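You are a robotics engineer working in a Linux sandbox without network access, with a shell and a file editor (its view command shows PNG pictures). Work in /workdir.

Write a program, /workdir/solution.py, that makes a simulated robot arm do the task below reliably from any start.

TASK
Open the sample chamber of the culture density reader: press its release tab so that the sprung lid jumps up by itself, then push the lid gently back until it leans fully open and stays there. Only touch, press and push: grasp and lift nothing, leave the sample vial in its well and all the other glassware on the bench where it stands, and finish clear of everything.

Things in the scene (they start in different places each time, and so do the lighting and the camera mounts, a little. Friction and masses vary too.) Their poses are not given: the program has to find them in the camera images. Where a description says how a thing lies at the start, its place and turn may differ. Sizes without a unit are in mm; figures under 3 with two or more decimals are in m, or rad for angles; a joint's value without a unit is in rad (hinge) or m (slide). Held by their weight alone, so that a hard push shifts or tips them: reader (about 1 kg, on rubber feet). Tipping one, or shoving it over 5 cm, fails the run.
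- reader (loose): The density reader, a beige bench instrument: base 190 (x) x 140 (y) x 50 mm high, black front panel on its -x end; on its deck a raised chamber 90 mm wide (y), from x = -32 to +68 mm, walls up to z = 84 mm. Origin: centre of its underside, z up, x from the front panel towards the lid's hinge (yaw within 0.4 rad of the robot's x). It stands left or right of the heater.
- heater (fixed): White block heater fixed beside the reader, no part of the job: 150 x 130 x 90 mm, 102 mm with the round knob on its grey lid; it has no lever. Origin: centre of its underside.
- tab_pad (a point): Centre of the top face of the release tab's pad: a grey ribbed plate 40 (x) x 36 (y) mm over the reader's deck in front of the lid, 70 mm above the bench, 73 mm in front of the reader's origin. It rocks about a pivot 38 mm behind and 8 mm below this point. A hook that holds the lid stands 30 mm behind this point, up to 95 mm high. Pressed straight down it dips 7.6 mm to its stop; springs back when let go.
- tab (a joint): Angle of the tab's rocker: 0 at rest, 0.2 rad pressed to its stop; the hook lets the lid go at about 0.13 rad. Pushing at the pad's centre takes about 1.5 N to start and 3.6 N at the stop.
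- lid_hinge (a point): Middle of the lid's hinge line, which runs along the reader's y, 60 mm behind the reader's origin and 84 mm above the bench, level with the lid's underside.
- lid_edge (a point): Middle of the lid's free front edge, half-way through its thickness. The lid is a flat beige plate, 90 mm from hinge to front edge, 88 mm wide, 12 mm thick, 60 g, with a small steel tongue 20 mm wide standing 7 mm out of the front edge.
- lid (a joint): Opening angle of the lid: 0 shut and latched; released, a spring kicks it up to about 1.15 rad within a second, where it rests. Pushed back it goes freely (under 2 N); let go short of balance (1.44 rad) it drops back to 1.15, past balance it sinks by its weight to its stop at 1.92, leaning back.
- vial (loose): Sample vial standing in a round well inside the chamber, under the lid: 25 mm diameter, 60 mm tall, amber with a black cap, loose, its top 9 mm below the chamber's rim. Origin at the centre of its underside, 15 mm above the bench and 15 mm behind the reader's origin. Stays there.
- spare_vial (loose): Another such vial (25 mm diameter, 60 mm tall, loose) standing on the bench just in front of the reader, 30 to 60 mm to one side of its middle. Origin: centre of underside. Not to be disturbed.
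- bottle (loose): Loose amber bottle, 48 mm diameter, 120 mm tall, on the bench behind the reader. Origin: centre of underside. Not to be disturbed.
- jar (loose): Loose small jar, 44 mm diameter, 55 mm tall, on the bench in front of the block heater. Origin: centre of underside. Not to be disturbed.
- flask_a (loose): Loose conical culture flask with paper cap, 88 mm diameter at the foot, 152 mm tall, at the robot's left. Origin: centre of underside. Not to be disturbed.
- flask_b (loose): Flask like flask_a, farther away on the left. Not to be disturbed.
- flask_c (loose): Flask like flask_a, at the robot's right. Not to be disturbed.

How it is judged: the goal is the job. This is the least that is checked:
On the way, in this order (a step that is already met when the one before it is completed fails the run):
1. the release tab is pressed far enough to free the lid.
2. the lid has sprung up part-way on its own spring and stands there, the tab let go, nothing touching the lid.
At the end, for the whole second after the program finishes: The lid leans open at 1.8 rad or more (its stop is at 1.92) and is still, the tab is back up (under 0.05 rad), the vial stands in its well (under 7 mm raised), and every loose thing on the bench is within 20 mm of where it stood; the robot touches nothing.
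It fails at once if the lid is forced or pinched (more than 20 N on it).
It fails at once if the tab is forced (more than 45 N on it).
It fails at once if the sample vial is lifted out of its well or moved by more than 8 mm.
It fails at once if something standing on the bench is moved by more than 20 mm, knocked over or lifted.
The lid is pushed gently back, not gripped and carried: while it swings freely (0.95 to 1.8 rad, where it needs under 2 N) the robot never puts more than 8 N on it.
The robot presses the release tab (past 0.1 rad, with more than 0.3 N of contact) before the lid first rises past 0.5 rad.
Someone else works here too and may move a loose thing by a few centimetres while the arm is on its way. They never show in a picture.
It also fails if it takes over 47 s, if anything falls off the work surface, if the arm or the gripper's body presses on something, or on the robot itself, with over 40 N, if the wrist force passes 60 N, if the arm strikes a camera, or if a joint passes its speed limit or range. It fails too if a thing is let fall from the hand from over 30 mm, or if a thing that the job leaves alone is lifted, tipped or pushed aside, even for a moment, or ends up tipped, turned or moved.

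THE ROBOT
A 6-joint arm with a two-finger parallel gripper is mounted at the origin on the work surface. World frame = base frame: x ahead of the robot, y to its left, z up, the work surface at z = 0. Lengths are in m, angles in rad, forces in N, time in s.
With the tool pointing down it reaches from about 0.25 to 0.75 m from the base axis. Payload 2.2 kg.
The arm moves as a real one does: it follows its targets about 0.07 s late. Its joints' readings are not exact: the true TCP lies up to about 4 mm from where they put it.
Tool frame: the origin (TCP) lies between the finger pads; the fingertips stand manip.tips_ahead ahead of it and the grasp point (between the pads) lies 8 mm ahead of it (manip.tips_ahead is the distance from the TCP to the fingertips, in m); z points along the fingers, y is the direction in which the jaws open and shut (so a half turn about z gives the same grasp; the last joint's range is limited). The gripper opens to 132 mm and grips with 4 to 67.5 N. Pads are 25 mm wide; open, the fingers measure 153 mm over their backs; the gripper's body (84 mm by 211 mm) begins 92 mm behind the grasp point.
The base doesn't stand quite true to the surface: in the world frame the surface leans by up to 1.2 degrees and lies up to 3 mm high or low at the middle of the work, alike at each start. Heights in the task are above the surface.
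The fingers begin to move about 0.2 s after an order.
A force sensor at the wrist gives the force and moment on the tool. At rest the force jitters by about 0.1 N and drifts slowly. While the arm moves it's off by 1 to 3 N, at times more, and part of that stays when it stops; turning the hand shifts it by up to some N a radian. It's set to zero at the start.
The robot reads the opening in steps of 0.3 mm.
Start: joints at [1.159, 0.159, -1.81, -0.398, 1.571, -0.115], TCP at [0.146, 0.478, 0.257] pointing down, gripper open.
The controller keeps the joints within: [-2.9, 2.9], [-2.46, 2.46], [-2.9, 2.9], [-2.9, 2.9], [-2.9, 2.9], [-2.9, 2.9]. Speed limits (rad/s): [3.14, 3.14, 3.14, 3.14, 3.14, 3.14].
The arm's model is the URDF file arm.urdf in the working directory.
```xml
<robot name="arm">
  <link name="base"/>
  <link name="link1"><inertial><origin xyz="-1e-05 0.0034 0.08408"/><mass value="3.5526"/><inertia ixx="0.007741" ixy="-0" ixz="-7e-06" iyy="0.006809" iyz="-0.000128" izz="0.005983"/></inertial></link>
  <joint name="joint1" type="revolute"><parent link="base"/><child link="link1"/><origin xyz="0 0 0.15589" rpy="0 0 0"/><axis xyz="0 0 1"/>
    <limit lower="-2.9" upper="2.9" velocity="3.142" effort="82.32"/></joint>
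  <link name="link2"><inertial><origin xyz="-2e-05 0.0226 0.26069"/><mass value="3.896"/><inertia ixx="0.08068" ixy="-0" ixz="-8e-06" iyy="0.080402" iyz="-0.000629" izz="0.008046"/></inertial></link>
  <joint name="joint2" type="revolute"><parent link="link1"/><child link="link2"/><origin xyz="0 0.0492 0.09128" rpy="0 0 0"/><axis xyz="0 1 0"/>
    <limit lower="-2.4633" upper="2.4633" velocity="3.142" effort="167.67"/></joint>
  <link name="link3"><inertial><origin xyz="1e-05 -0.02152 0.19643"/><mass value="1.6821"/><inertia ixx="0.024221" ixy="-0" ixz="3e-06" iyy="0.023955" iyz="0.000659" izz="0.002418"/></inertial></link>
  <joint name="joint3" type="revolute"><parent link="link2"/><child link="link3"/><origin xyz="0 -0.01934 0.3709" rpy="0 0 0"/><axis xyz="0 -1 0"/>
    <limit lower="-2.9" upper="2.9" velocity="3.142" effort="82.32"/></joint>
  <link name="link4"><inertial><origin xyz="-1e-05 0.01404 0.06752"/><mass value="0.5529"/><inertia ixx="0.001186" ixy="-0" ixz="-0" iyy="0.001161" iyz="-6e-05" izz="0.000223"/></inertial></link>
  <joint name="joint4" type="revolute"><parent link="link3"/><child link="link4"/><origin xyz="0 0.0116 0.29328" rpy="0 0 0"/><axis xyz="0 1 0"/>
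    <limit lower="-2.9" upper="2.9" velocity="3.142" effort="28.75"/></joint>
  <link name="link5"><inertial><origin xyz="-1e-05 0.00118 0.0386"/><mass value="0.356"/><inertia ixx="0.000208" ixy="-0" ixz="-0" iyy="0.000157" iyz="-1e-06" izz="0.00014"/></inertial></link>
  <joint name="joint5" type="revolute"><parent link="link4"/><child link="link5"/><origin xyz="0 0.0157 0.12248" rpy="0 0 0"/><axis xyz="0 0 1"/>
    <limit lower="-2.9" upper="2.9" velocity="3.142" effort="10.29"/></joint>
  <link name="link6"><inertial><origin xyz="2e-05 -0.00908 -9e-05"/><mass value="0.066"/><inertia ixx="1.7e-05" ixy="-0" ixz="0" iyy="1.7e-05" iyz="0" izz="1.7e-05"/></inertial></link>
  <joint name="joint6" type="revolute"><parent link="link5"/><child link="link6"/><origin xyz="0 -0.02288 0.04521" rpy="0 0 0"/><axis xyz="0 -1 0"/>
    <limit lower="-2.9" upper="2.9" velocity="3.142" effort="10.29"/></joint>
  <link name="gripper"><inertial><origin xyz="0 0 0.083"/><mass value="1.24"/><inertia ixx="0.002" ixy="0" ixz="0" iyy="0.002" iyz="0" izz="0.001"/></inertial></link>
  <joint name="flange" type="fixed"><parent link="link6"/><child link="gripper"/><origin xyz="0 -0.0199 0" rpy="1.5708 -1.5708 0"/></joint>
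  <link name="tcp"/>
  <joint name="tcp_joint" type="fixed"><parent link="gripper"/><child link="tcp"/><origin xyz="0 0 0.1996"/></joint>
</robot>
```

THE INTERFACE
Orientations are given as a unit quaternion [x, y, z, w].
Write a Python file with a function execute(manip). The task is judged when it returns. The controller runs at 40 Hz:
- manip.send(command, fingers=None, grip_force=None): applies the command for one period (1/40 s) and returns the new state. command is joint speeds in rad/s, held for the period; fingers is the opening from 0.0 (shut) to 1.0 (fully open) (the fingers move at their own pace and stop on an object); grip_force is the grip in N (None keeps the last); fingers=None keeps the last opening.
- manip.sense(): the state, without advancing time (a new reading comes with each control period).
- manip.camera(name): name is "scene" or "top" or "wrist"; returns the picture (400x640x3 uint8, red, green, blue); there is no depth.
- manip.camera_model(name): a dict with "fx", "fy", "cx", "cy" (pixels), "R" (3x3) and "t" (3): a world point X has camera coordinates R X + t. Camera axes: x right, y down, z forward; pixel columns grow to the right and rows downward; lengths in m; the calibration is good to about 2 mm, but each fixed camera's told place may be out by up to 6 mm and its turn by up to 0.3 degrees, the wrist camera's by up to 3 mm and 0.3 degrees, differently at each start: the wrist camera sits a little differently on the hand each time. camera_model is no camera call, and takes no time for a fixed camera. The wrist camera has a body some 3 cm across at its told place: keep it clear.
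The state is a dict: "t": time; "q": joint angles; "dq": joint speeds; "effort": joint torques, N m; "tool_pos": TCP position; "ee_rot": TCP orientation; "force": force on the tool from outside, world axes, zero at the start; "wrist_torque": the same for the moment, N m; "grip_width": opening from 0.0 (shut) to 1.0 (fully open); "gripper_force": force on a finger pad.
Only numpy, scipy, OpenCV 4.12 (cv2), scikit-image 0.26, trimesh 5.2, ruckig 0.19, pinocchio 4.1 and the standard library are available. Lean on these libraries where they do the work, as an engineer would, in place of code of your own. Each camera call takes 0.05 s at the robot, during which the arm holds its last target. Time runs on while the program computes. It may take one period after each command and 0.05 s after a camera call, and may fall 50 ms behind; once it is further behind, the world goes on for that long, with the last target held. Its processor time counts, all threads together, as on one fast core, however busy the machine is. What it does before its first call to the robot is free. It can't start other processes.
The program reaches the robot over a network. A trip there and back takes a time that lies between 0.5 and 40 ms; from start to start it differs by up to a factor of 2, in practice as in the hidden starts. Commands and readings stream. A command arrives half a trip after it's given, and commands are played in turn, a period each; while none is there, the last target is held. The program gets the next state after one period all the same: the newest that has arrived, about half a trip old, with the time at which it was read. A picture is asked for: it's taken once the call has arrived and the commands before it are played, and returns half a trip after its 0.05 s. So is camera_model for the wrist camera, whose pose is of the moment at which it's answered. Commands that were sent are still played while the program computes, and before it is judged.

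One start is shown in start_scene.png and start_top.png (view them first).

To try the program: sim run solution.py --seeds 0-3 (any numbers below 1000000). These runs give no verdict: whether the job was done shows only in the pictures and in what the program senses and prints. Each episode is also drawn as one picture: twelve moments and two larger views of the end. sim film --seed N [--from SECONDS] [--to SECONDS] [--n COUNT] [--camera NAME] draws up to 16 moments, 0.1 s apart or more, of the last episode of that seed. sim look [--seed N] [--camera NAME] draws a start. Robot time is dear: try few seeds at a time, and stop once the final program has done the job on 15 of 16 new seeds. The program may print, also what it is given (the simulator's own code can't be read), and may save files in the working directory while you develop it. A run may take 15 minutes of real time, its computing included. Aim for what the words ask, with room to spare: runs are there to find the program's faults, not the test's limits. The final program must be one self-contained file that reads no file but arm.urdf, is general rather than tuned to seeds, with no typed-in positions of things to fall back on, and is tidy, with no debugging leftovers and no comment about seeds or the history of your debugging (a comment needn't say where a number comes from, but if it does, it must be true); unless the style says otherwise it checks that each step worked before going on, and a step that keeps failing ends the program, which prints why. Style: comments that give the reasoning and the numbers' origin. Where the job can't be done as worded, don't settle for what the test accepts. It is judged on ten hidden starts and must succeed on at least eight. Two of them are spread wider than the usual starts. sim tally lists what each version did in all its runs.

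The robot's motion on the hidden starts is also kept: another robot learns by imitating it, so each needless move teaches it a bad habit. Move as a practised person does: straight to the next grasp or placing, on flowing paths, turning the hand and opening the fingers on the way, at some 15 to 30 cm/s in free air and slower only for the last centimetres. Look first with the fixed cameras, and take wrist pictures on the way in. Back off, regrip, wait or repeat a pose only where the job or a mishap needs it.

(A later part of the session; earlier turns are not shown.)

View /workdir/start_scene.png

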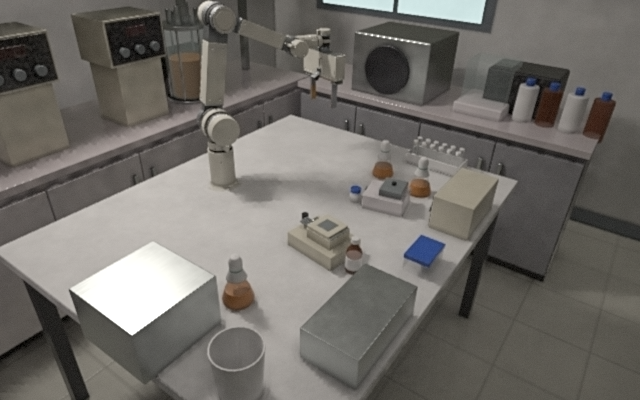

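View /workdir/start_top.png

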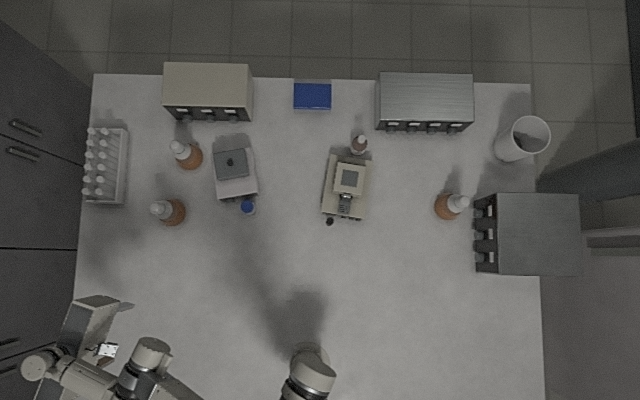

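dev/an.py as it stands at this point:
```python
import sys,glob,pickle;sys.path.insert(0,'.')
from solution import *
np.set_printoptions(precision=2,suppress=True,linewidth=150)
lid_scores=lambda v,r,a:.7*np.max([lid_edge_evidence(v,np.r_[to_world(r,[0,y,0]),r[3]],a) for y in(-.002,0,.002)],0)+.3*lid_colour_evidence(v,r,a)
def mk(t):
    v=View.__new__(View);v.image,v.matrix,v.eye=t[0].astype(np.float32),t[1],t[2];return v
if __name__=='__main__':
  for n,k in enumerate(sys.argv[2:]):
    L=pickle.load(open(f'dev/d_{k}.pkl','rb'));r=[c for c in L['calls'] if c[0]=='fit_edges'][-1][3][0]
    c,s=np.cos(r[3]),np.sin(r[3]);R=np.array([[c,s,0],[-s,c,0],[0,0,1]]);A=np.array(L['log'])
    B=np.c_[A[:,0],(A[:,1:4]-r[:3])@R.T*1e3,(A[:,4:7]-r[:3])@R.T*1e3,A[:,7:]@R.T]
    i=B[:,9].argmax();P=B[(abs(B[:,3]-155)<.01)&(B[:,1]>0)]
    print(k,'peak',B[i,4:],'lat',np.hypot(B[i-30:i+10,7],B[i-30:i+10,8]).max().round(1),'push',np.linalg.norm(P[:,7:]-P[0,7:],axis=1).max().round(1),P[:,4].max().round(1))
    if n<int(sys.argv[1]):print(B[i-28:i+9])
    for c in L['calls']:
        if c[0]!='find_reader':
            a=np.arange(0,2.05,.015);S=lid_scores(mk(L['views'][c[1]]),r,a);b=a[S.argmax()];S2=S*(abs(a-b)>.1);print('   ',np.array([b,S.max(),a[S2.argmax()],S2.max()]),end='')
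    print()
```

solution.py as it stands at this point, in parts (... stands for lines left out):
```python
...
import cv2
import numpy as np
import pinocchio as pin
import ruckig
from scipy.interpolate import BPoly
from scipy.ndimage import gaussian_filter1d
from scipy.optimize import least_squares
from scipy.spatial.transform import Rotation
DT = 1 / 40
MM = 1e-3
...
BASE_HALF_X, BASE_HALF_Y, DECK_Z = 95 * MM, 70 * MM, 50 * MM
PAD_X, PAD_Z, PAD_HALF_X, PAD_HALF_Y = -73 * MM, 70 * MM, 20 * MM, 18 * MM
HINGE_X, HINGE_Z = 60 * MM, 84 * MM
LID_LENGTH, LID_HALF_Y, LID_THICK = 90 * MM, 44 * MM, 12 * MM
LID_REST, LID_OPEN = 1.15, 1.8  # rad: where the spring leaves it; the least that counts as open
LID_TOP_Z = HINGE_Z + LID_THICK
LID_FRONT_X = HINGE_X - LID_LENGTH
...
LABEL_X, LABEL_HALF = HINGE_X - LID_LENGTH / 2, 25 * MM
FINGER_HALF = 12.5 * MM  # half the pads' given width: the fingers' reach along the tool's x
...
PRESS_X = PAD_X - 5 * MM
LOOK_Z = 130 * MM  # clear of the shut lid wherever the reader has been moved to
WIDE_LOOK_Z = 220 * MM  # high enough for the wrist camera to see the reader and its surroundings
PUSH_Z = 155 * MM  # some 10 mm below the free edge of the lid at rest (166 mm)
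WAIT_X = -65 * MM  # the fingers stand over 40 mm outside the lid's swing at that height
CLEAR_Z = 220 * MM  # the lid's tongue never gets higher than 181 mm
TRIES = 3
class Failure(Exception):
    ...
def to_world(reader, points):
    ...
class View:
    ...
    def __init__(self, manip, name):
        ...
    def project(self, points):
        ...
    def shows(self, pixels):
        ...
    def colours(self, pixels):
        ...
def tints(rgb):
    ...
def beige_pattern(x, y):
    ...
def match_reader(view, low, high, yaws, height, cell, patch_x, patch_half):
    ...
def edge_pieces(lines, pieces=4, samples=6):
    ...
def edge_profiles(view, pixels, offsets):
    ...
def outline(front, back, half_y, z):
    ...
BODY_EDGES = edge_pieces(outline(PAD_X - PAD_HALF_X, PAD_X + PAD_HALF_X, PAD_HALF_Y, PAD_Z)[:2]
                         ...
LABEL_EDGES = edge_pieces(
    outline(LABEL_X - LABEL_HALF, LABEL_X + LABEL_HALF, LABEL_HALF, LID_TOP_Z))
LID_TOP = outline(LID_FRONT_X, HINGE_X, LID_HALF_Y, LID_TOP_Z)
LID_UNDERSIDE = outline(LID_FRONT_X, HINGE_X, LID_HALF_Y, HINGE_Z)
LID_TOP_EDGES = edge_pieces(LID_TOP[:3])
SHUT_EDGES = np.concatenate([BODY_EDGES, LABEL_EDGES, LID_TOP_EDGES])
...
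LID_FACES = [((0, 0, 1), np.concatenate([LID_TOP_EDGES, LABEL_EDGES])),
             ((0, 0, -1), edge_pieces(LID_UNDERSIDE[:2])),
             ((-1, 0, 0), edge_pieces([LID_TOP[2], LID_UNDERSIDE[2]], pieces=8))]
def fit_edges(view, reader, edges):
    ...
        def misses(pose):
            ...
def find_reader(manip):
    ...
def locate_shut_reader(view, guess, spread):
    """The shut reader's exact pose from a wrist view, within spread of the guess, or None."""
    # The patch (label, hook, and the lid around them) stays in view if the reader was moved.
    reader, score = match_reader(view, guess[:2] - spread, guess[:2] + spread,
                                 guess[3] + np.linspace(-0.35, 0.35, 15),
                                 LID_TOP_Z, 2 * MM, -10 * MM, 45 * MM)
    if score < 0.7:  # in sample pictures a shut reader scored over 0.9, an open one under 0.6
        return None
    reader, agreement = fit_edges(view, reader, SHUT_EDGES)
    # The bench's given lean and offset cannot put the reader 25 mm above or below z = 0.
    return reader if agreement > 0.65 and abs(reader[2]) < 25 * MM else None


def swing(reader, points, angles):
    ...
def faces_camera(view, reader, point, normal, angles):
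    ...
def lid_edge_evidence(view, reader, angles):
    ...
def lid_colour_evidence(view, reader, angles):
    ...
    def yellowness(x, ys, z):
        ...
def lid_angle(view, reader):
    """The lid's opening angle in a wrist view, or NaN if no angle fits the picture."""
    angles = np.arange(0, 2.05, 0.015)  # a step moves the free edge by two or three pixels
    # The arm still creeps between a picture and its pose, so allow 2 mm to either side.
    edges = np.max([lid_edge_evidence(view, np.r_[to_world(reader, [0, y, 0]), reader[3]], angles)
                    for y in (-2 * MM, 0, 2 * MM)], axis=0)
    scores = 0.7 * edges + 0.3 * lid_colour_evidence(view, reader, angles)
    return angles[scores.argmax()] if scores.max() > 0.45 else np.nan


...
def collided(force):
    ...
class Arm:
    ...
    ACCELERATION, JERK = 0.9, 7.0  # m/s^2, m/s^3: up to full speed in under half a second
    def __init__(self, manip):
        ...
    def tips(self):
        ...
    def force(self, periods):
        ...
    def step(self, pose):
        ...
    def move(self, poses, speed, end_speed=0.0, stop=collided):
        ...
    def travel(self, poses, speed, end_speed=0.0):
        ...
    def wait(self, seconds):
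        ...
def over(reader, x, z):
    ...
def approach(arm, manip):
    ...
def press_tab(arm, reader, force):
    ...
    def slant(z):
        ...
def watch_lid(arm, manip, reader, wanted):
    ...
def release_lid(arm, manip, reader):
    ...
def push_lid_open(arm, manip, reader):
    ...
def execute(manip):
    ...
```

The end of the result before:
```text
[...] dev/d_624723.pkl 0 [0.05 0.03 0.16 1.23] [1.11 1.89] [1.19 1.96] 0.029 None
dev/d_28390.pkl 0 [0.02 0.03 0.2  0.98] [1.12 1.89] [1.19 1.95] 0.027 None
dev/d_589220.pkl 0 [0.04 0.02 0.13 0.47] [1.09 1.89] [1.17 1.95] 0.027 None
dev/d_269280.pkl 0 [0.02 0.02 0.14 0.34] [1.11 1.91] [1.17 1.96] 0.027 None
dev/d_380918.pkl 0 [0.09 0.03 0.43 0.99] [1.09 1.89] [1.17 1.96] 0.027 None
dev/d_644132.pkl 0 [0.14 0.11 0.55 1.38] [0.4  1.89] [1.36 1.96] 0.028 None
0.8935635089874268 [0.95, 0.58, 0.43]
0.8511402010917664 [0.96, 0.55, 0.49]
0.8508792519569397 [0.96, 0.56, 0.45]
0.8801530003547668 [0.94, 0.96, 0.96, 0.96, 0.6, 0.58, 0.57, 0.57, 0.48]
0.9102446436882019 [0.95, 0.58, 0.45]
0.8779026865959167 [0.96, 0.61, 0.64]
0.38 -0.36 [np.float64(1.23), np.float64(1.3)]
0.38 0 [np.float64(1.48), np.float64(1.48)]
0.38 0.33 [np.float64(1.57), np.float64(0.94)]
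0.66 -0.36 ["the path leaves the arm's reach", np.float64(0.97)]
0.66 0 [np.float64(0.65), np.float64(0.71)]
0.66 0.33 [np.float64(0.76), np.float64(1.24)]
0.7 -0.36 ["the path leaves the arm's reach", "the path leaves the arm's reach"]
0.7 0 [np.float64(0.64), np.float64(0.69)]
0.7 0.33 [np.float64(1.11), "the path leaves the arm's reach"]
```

```bash
cd /workdir; python - <<'E'
s=open('solution.py').read()
def rep(a,b):
    global s
    assert s.count(a)==1,a
    s=s.replace(a,b)
rep("    return angles[scores.argmax()] if scores.max() > 0.45 else","    # In sample pictures of a raised lid the true angle scored 0.7 or more, others under 0.55.\n    return angles[scores.argmax()] if scores.max() > 0.55 else")
rep("so allow 2 mm to either side","so allow 3 mm to either side")
rep("for y in (-2 * MM, 0, 2 * MM)]","for y in np.linspace(-3 * MM, 3 * MM, 5)]")
rep("    if score < 0.7:  # in sample pictures a shut reader scored over 0.9, an open one under 0.6\n","    if score < 0.75:  # in sample pictures a shut reader scored over 0.9, an open one under 0.65\n")
open('solution.py','w').write(s)
E
sed -i 's/for y in(-.002,0,.002)/for y in np.linspace(-.003,.003,5)/' dev/an.py; python dev/an.py 0 644132 269280 624723 28390 589220 380918 | grep -v peak; sim run solution.py --seeds 100-107
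```

```text
    [0.   0.98 0.1  0.72]    [1.14 0.71 0.46 0.49]    [1.93 0.91 2.04 0.42]
    [0.   0.68 0.1  0.64]    [0.04 0.88 0.18 0.77]    [0.01 0.86 0.12 0.78]    [0.04 0.86 0.18 0.77]    [0.04 0.86 0.18 0.77]    [1.14 0.86 0.45 0.53]    [1.12 0.78 1.24 0.5 ]    [1.14 0.81 1.24 0.5 ]    [1.14 0.81 1.26 0.5 ]    [1.93 0.83 0.   0.52]
    [0.   0.93 0.1  0.81]    [1.14 0.86 0.46 0.55]    [1.93 0.87 2.04 0.54]
    [0.   0.92 0.1  0.82]    [1.16 0.83 0.2  0.53]    [1.92 0.8  0.   0.49]
    [0.01 0.97 0.12 0.84]    [1.14 0.83 0.45 0.48]    [1.92 0.9  0.01 0.5 ]
    [0.   0.97 0.1  0.88]    [1.14 0.87 0.45 0.53]    [1.92 0.83 0.   0.48]
seed 100: ran (8.97 s, 0.05 s of it while the program computed)
  peaks (forces smoothed over 0.04 s; joint_speed as a share of its limit): {'wrist_N': 16.43, 'joint_speed': 0.2}
  printed:
    The reader stands at (0.591, 0.206), yaw -0.36, 10 mm from where the top camera put it.
    The lid has sprung up to 1.16 rad.
    The lid leans open at 1.92 rad.
seed 101: ran (9.96 s, 0.1 s of it while the program computed)
  peaks (forces smoothed over 0.04 s; joint_speed as a share of its limit): {'wrist_N': 16.42, 'joint_speed': 0.29}
  printed:
    The reader stands at (0.532, -0.237), yaw 0.08, 7 mm from where the top camera put it.
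    The lid has sprung up to 1.16 rad.
    The lid leans open at 1.93 rad.
seed 102: ran (8.31 s, 0.05 s of it while the program computed)
  peaks (forces smoothed over 0.04 s; joint_speed as a share of its limit): {'wrist_N': 18.57, 'joint_speed': 0.27}
  printed:
    The reader stands at (0.449, 0.218), yaw -0.16, 5 mm from where the top camera put it.
    The lid has sprung up to 1.12 rad.
    The lid leans open at 1.92 rad.
seed 103: ran (9.61 s)
  peaks (forces smoothed over 0.04 s; joint_speed as a share of its limit): {'wrist_N': 16.7, 'joint_speed': 0.25}
  printed:
    The reader stands at (0.589, -0.116), yaw 0.29, 15 mm from where the top camera put it.
    The lid has sprung up to 1.14 rad.
    The lid leans open at 1.93 rad.
seed 104: ran (8.86 s, 0.1 s of it while the program computed)
  peaks (forces smoothed over 0.04 s; joint_speed as a share of its limit): {'wrist_N': 17.09, 'joint_speed': 0.23}
  printed:
    The reader stands at (0.527, 0.182), yaw -0.30, 7 mm from where the top camera put it.
    The lid has sprung up to 1.14 rad.
    The lid leans open at 1.92 rad.
seed 105: ran (8.84 s, 0.15 s of it while the program computed)
  peaks (forces smoothed over 0.04 s; joint_speed as a share of its limit): {'wrist_N': 18.21, 'joint_speed': 0.25}
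  printed:
    The reader stands at (0.505, 0.178), yaw 0.01, 11 mm from where the top camera put it.
    The lid has sprung up to 1.12 rad.
    The lid leans open at 1.92 rad.
seed 106: ran (9.74 s, 0.15 s of it while the program computed)
  peaks (forces smoothed over 0.04 s; joint_speed as a share of its limit): {'wrist_N': 17.14, 'joint_speed': 0.27}
  printed:
    The reader stands at (0.536, -0.129), yaw -0.03, 5 mm from where the top camera put it.
    The lid has sprung up to 1.14 rad.
    The lid leans open at 1.92 rad.
seed 107: ran (9.12 s, 0.15 s of it while the program computed)
  peaks (forces smoothed over 0.04 s; joint_speed as a share of its limit): {'wrist_N': 17.3, 'joint_speed': 0.24}
  printed:
    The reader stands at (0.556, 0.105), yaw 0.19, 6 mm from where the top camera put it.
    The lid has sprung up to 1.12 rad.
    The lid leans open at 1.93 rad.
seed 100 drawn, picture: /workdir/pics/film_17_100.png
seed 101 drawn, picture: /workdir/pics/film_17_101.png
seed 102 drawn, picture: /workdir/pics/film_17_102.png
seed 103 drawn, picture: /workdir/pics/film_17_103.png
seed 104 drawn, picture: /workdir/pics/film_17_104.png
seed 105 drawn, picture: /workdir/pics/film_17_105.png
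seed 106 drawn, picture: /workdir/pics/film_17_106.png
seed 107 drawn, picture: /workdir/pics/film_17_107.png
8 run
```

```bash
cd /workdir; sim run solution.py --seeds 108-115 | grep -v drawn; python -c "
import cv2,numpy as np,glob
for n,R in enumerate((range(100,108),range(108,116))):
  V=[]
  for s in R:
    a=cv2.imread(glob.glob(f'pics/film_*_{s}.png')[0]);z=lambda x:cv2.resize(x,(400,228),interpolation=cv2.INTER_CUBIC)
    V.append(np.hstack([np.vstack([z(a[50:190,40:280]),z(a[500:640,940:1180])]),cv2.resize(a[675:,:600],(560,456))]))
  cv2.imwrite(f'm{n}.png',np.vstack([np.hstack(V[i*2:i*2+2]) for i in range(4)]))"
```

View /workdir/m0.png

View /workdir/m1.png

```text
seed 108: ran (8.66 s, 0.1 s of it while the program computed)
  peaks (forces smoothed over 0.04 s; joint_speed as a share of its limit): {'wrist_N': 17.35, 'joint_speed': 0.22}
  printed:
    The reader stands at (0.529, 0.228), yaw -0.12, 7 mm from where the top camera put it.
    The lid has sprung up to 1.14 rad.
    The lid leans open at 1.92 rad.
seed 109: ran (9.98 s, 0.05 s of it while the program computed)
  peaks (forces smoothed over 0.04 s; joint_speed as a share of its limit): {'wrist_N': 20.03, 'joint_speed': 0.32}
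  printed:
    The reader stands at (0.481, -0.276), yaw -0.13, 2 mm from where the top camera put it.
    The lid has sprung up to 1.14 rad.
    The lid leans open at 1.93 rad.
seed 110: ran (9.48 s, 0.05 s of it while the program computed)
  peaks (forces smoothed over 0.04 s; joint_speed as a share of its limit): {'wrist_N': 15.47, 'joint_speed': 0.25}
  printed:
    The reader stands at (0.550, -0.055), yaw 0.01, 12 mm from where the top camera put it.
    The lid has sprung up to 1.14 rad.
    The lid leans open at 1.92 rad.
seed 111: ran (8.91 s, 0.1 s of it while the program computed)
  peaks (forces smoothed over 0.04 s; joint_speed as a share of its limit): {'wrist_N': 16.5, 'joint_speed': 0.27}
  printed:
    The reader stands at (0.502, 0.142), yaw 0.13, 7 mm from where the top camera put it.
    The lid has sprung up to 1.12 rad.
    The lid leans open at 1.93 rad.
seed 112: ran (8.97 s)
  peaks (forces smoothed over 0.04 s; joint_speed as a share of its limit): {'wrist_N': 17.62, 'joint_speed': 0.21}
  printed:
    The reader stands at (0.599, 0.141), yaw -0.38, 7 mm from where the top camera put it.
    The lid has sprung up to 1.14 rad.
    The lid leans open at 1.92 rad.
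seed 113: ran (8.61 s, 0.05 s of it while the program computed)
  peaks (forces smoothed over 0.04 s; joint_speed as a share of its limit): {'wrist_N': 16.88, 'joint_speed': 0.24}
  printed:
    The reader stands at (0.506, 0.215), yaw 0.09, 3 mm from where the top camera put it.
    The lid has sprung up to 1.12 rad.
    The lid leans open at 1.93 rad.
seed 114: ran (9.86 s, 0.05 s of it while the program computed)
  peaks (forces smoothed over 0.04 s; joint_speed as a share of its limit): {'wrist_N': 16.04, 'joint_speed': 0.3}
  printed:
    The reader stands at (0.519, -0.236), yaw 0.16, 6 mm from where the top camera put it.
    The lid has sprung up to 1.12 rad.
    The lid leans open at 1.92 rad.
seed 115: ran (9.69 s, 0.05 s of it while the program computed)
  peaks (forces smoothed over 0.04 s; joint_speed as a share of its limit): {'wrist_N': 19.33, 'joint_speed': 0.32}
  printed:
    The reader stands at (0.487, -0.252), yaw 0.26, 1 mm from where the top camera put it.
    The lid has sprung up to 1.14 rad.
    The lid leans open at 1.92 rad.
8 run
```

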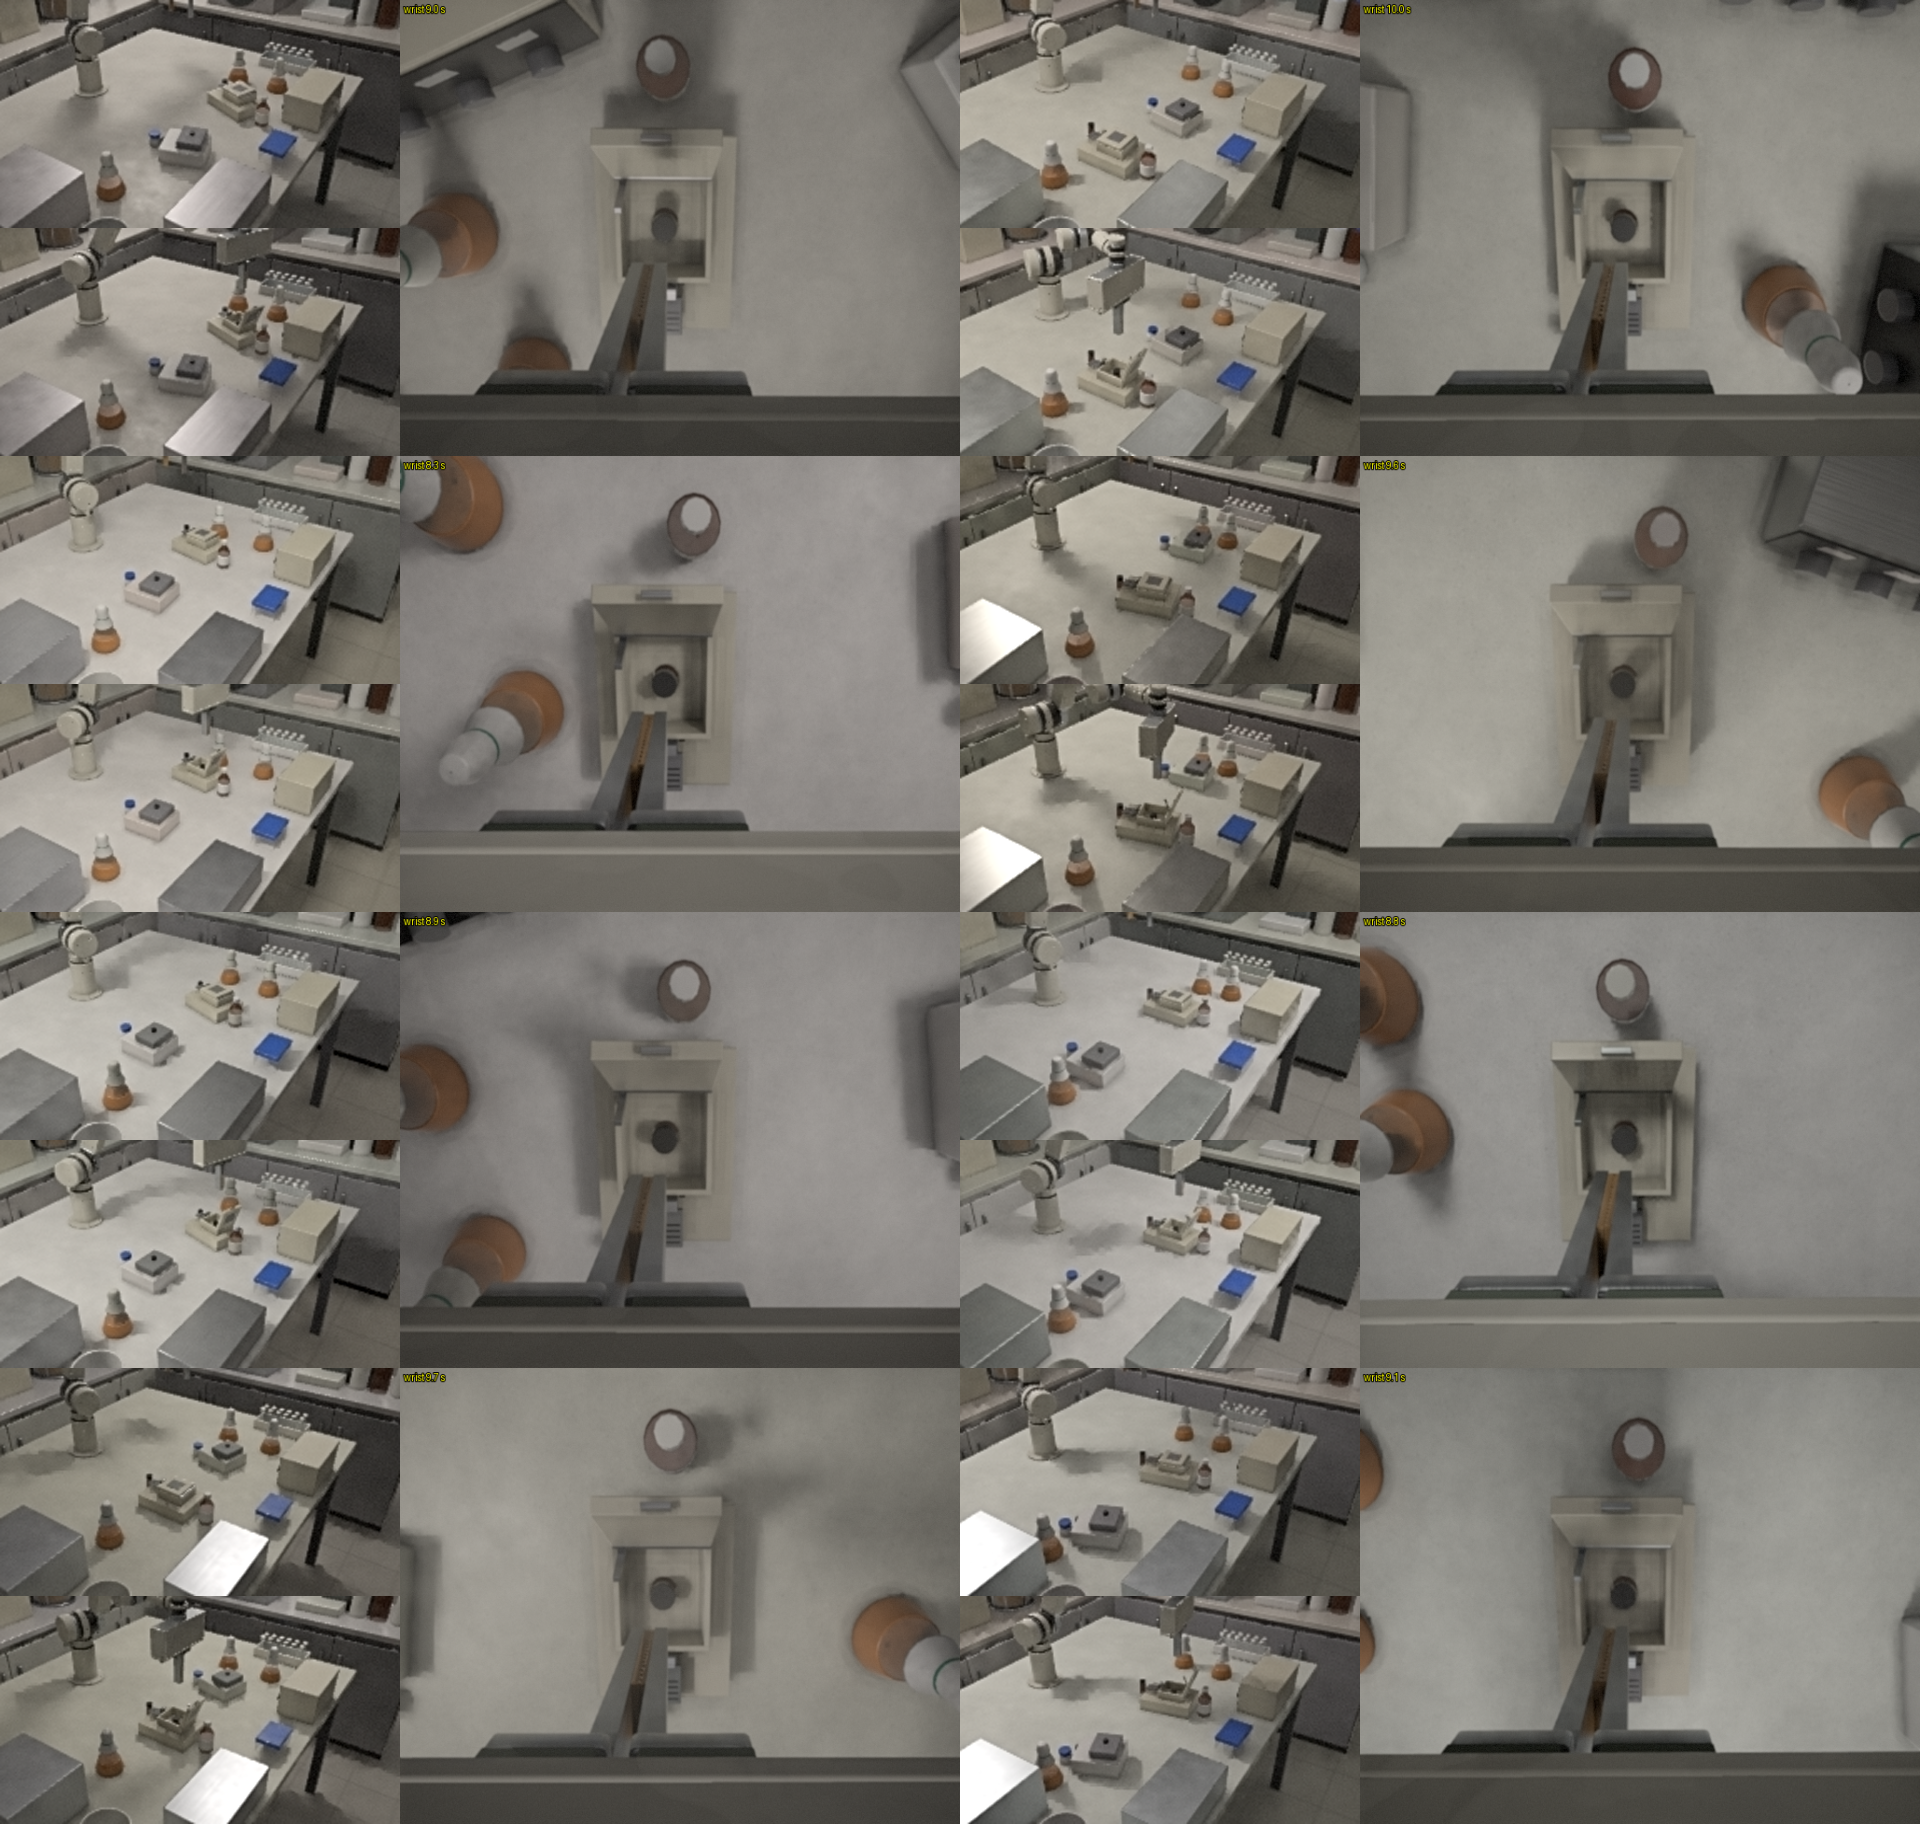

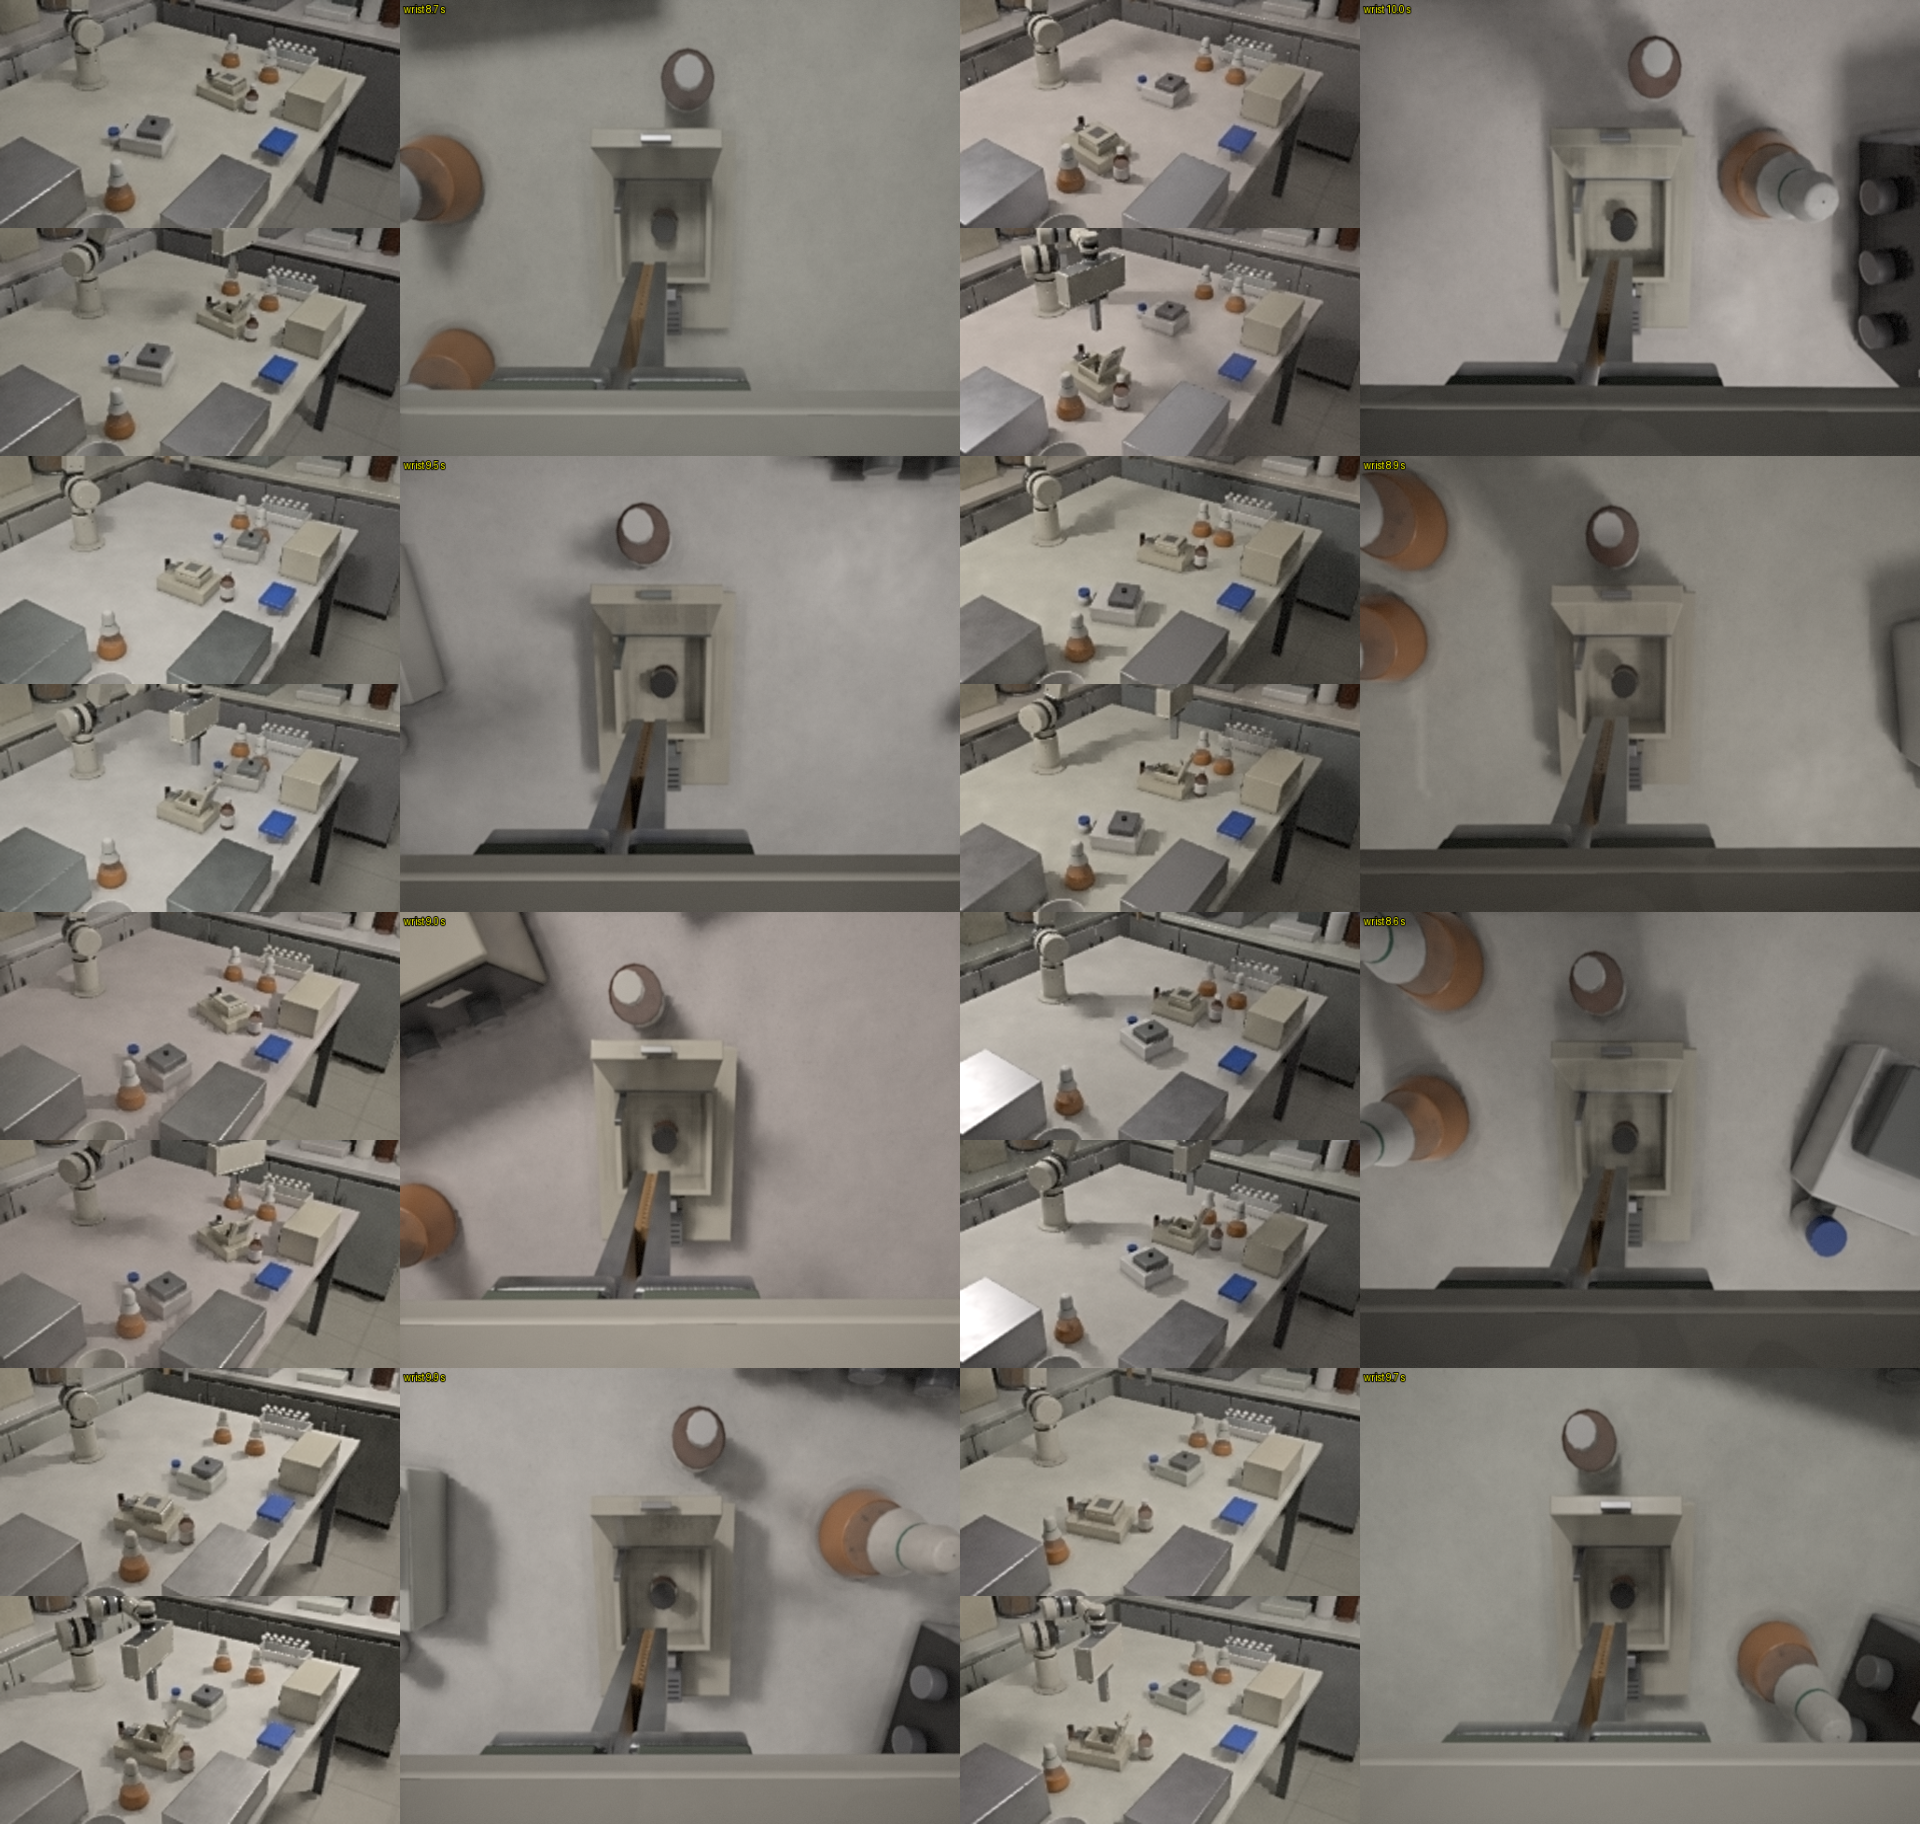

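```bash
cd /workdir; sed -i 's/precision=2/precision=3/' dev/an.py; python dev/an.py 0 624723 | tail -1; sim tally; rm -f m.png m0.png m1.png; awk 'length>100' solution.py | wc -l; grep -n -i "seed\|pickle\|debug" solution.py
```

```text
    [0.    0.93  0.105 0.805]    [1.14  0.862 0.465 0.546]    [1.935 0.871 2.04  0.539]
version 1, dev/p0.py: 1 runs, on seeds 0; peak wrist force 0 N, highest fall 0 mm, largest shift of a thing to be left alone 0 mm
version 2, dev/p1.py: 1 runs, on seeds 11; peak wrist force 2 N, highest fall 0 mm, largest shift of a thing to be left alone 0 mm
version 3, dev/p2.py: 1 runs, on seeds 1; peak wrist force 7 N, highest fall 0 mm, largest shift of a thing to be left alone 0 mm
version 4, dev/t.py: 4 runs, on seeds 2-5; peak wrist force 22 N, highest fall 0 mm, largest shift of a thing to be left alone 0 mm
version 5, dev/t2.py: 2 runs, on seeds 6-7; peak wrist force 19 N, highest fall 0 mm, largest shift of a thing to be left alone 0 mm
version 6, solution.py as it stands: 16 runs, on seeds 100-115; peak wrist force 20 N, highest fall 0 mm, largest shift of a thing to be left alone 0 mm
0
```

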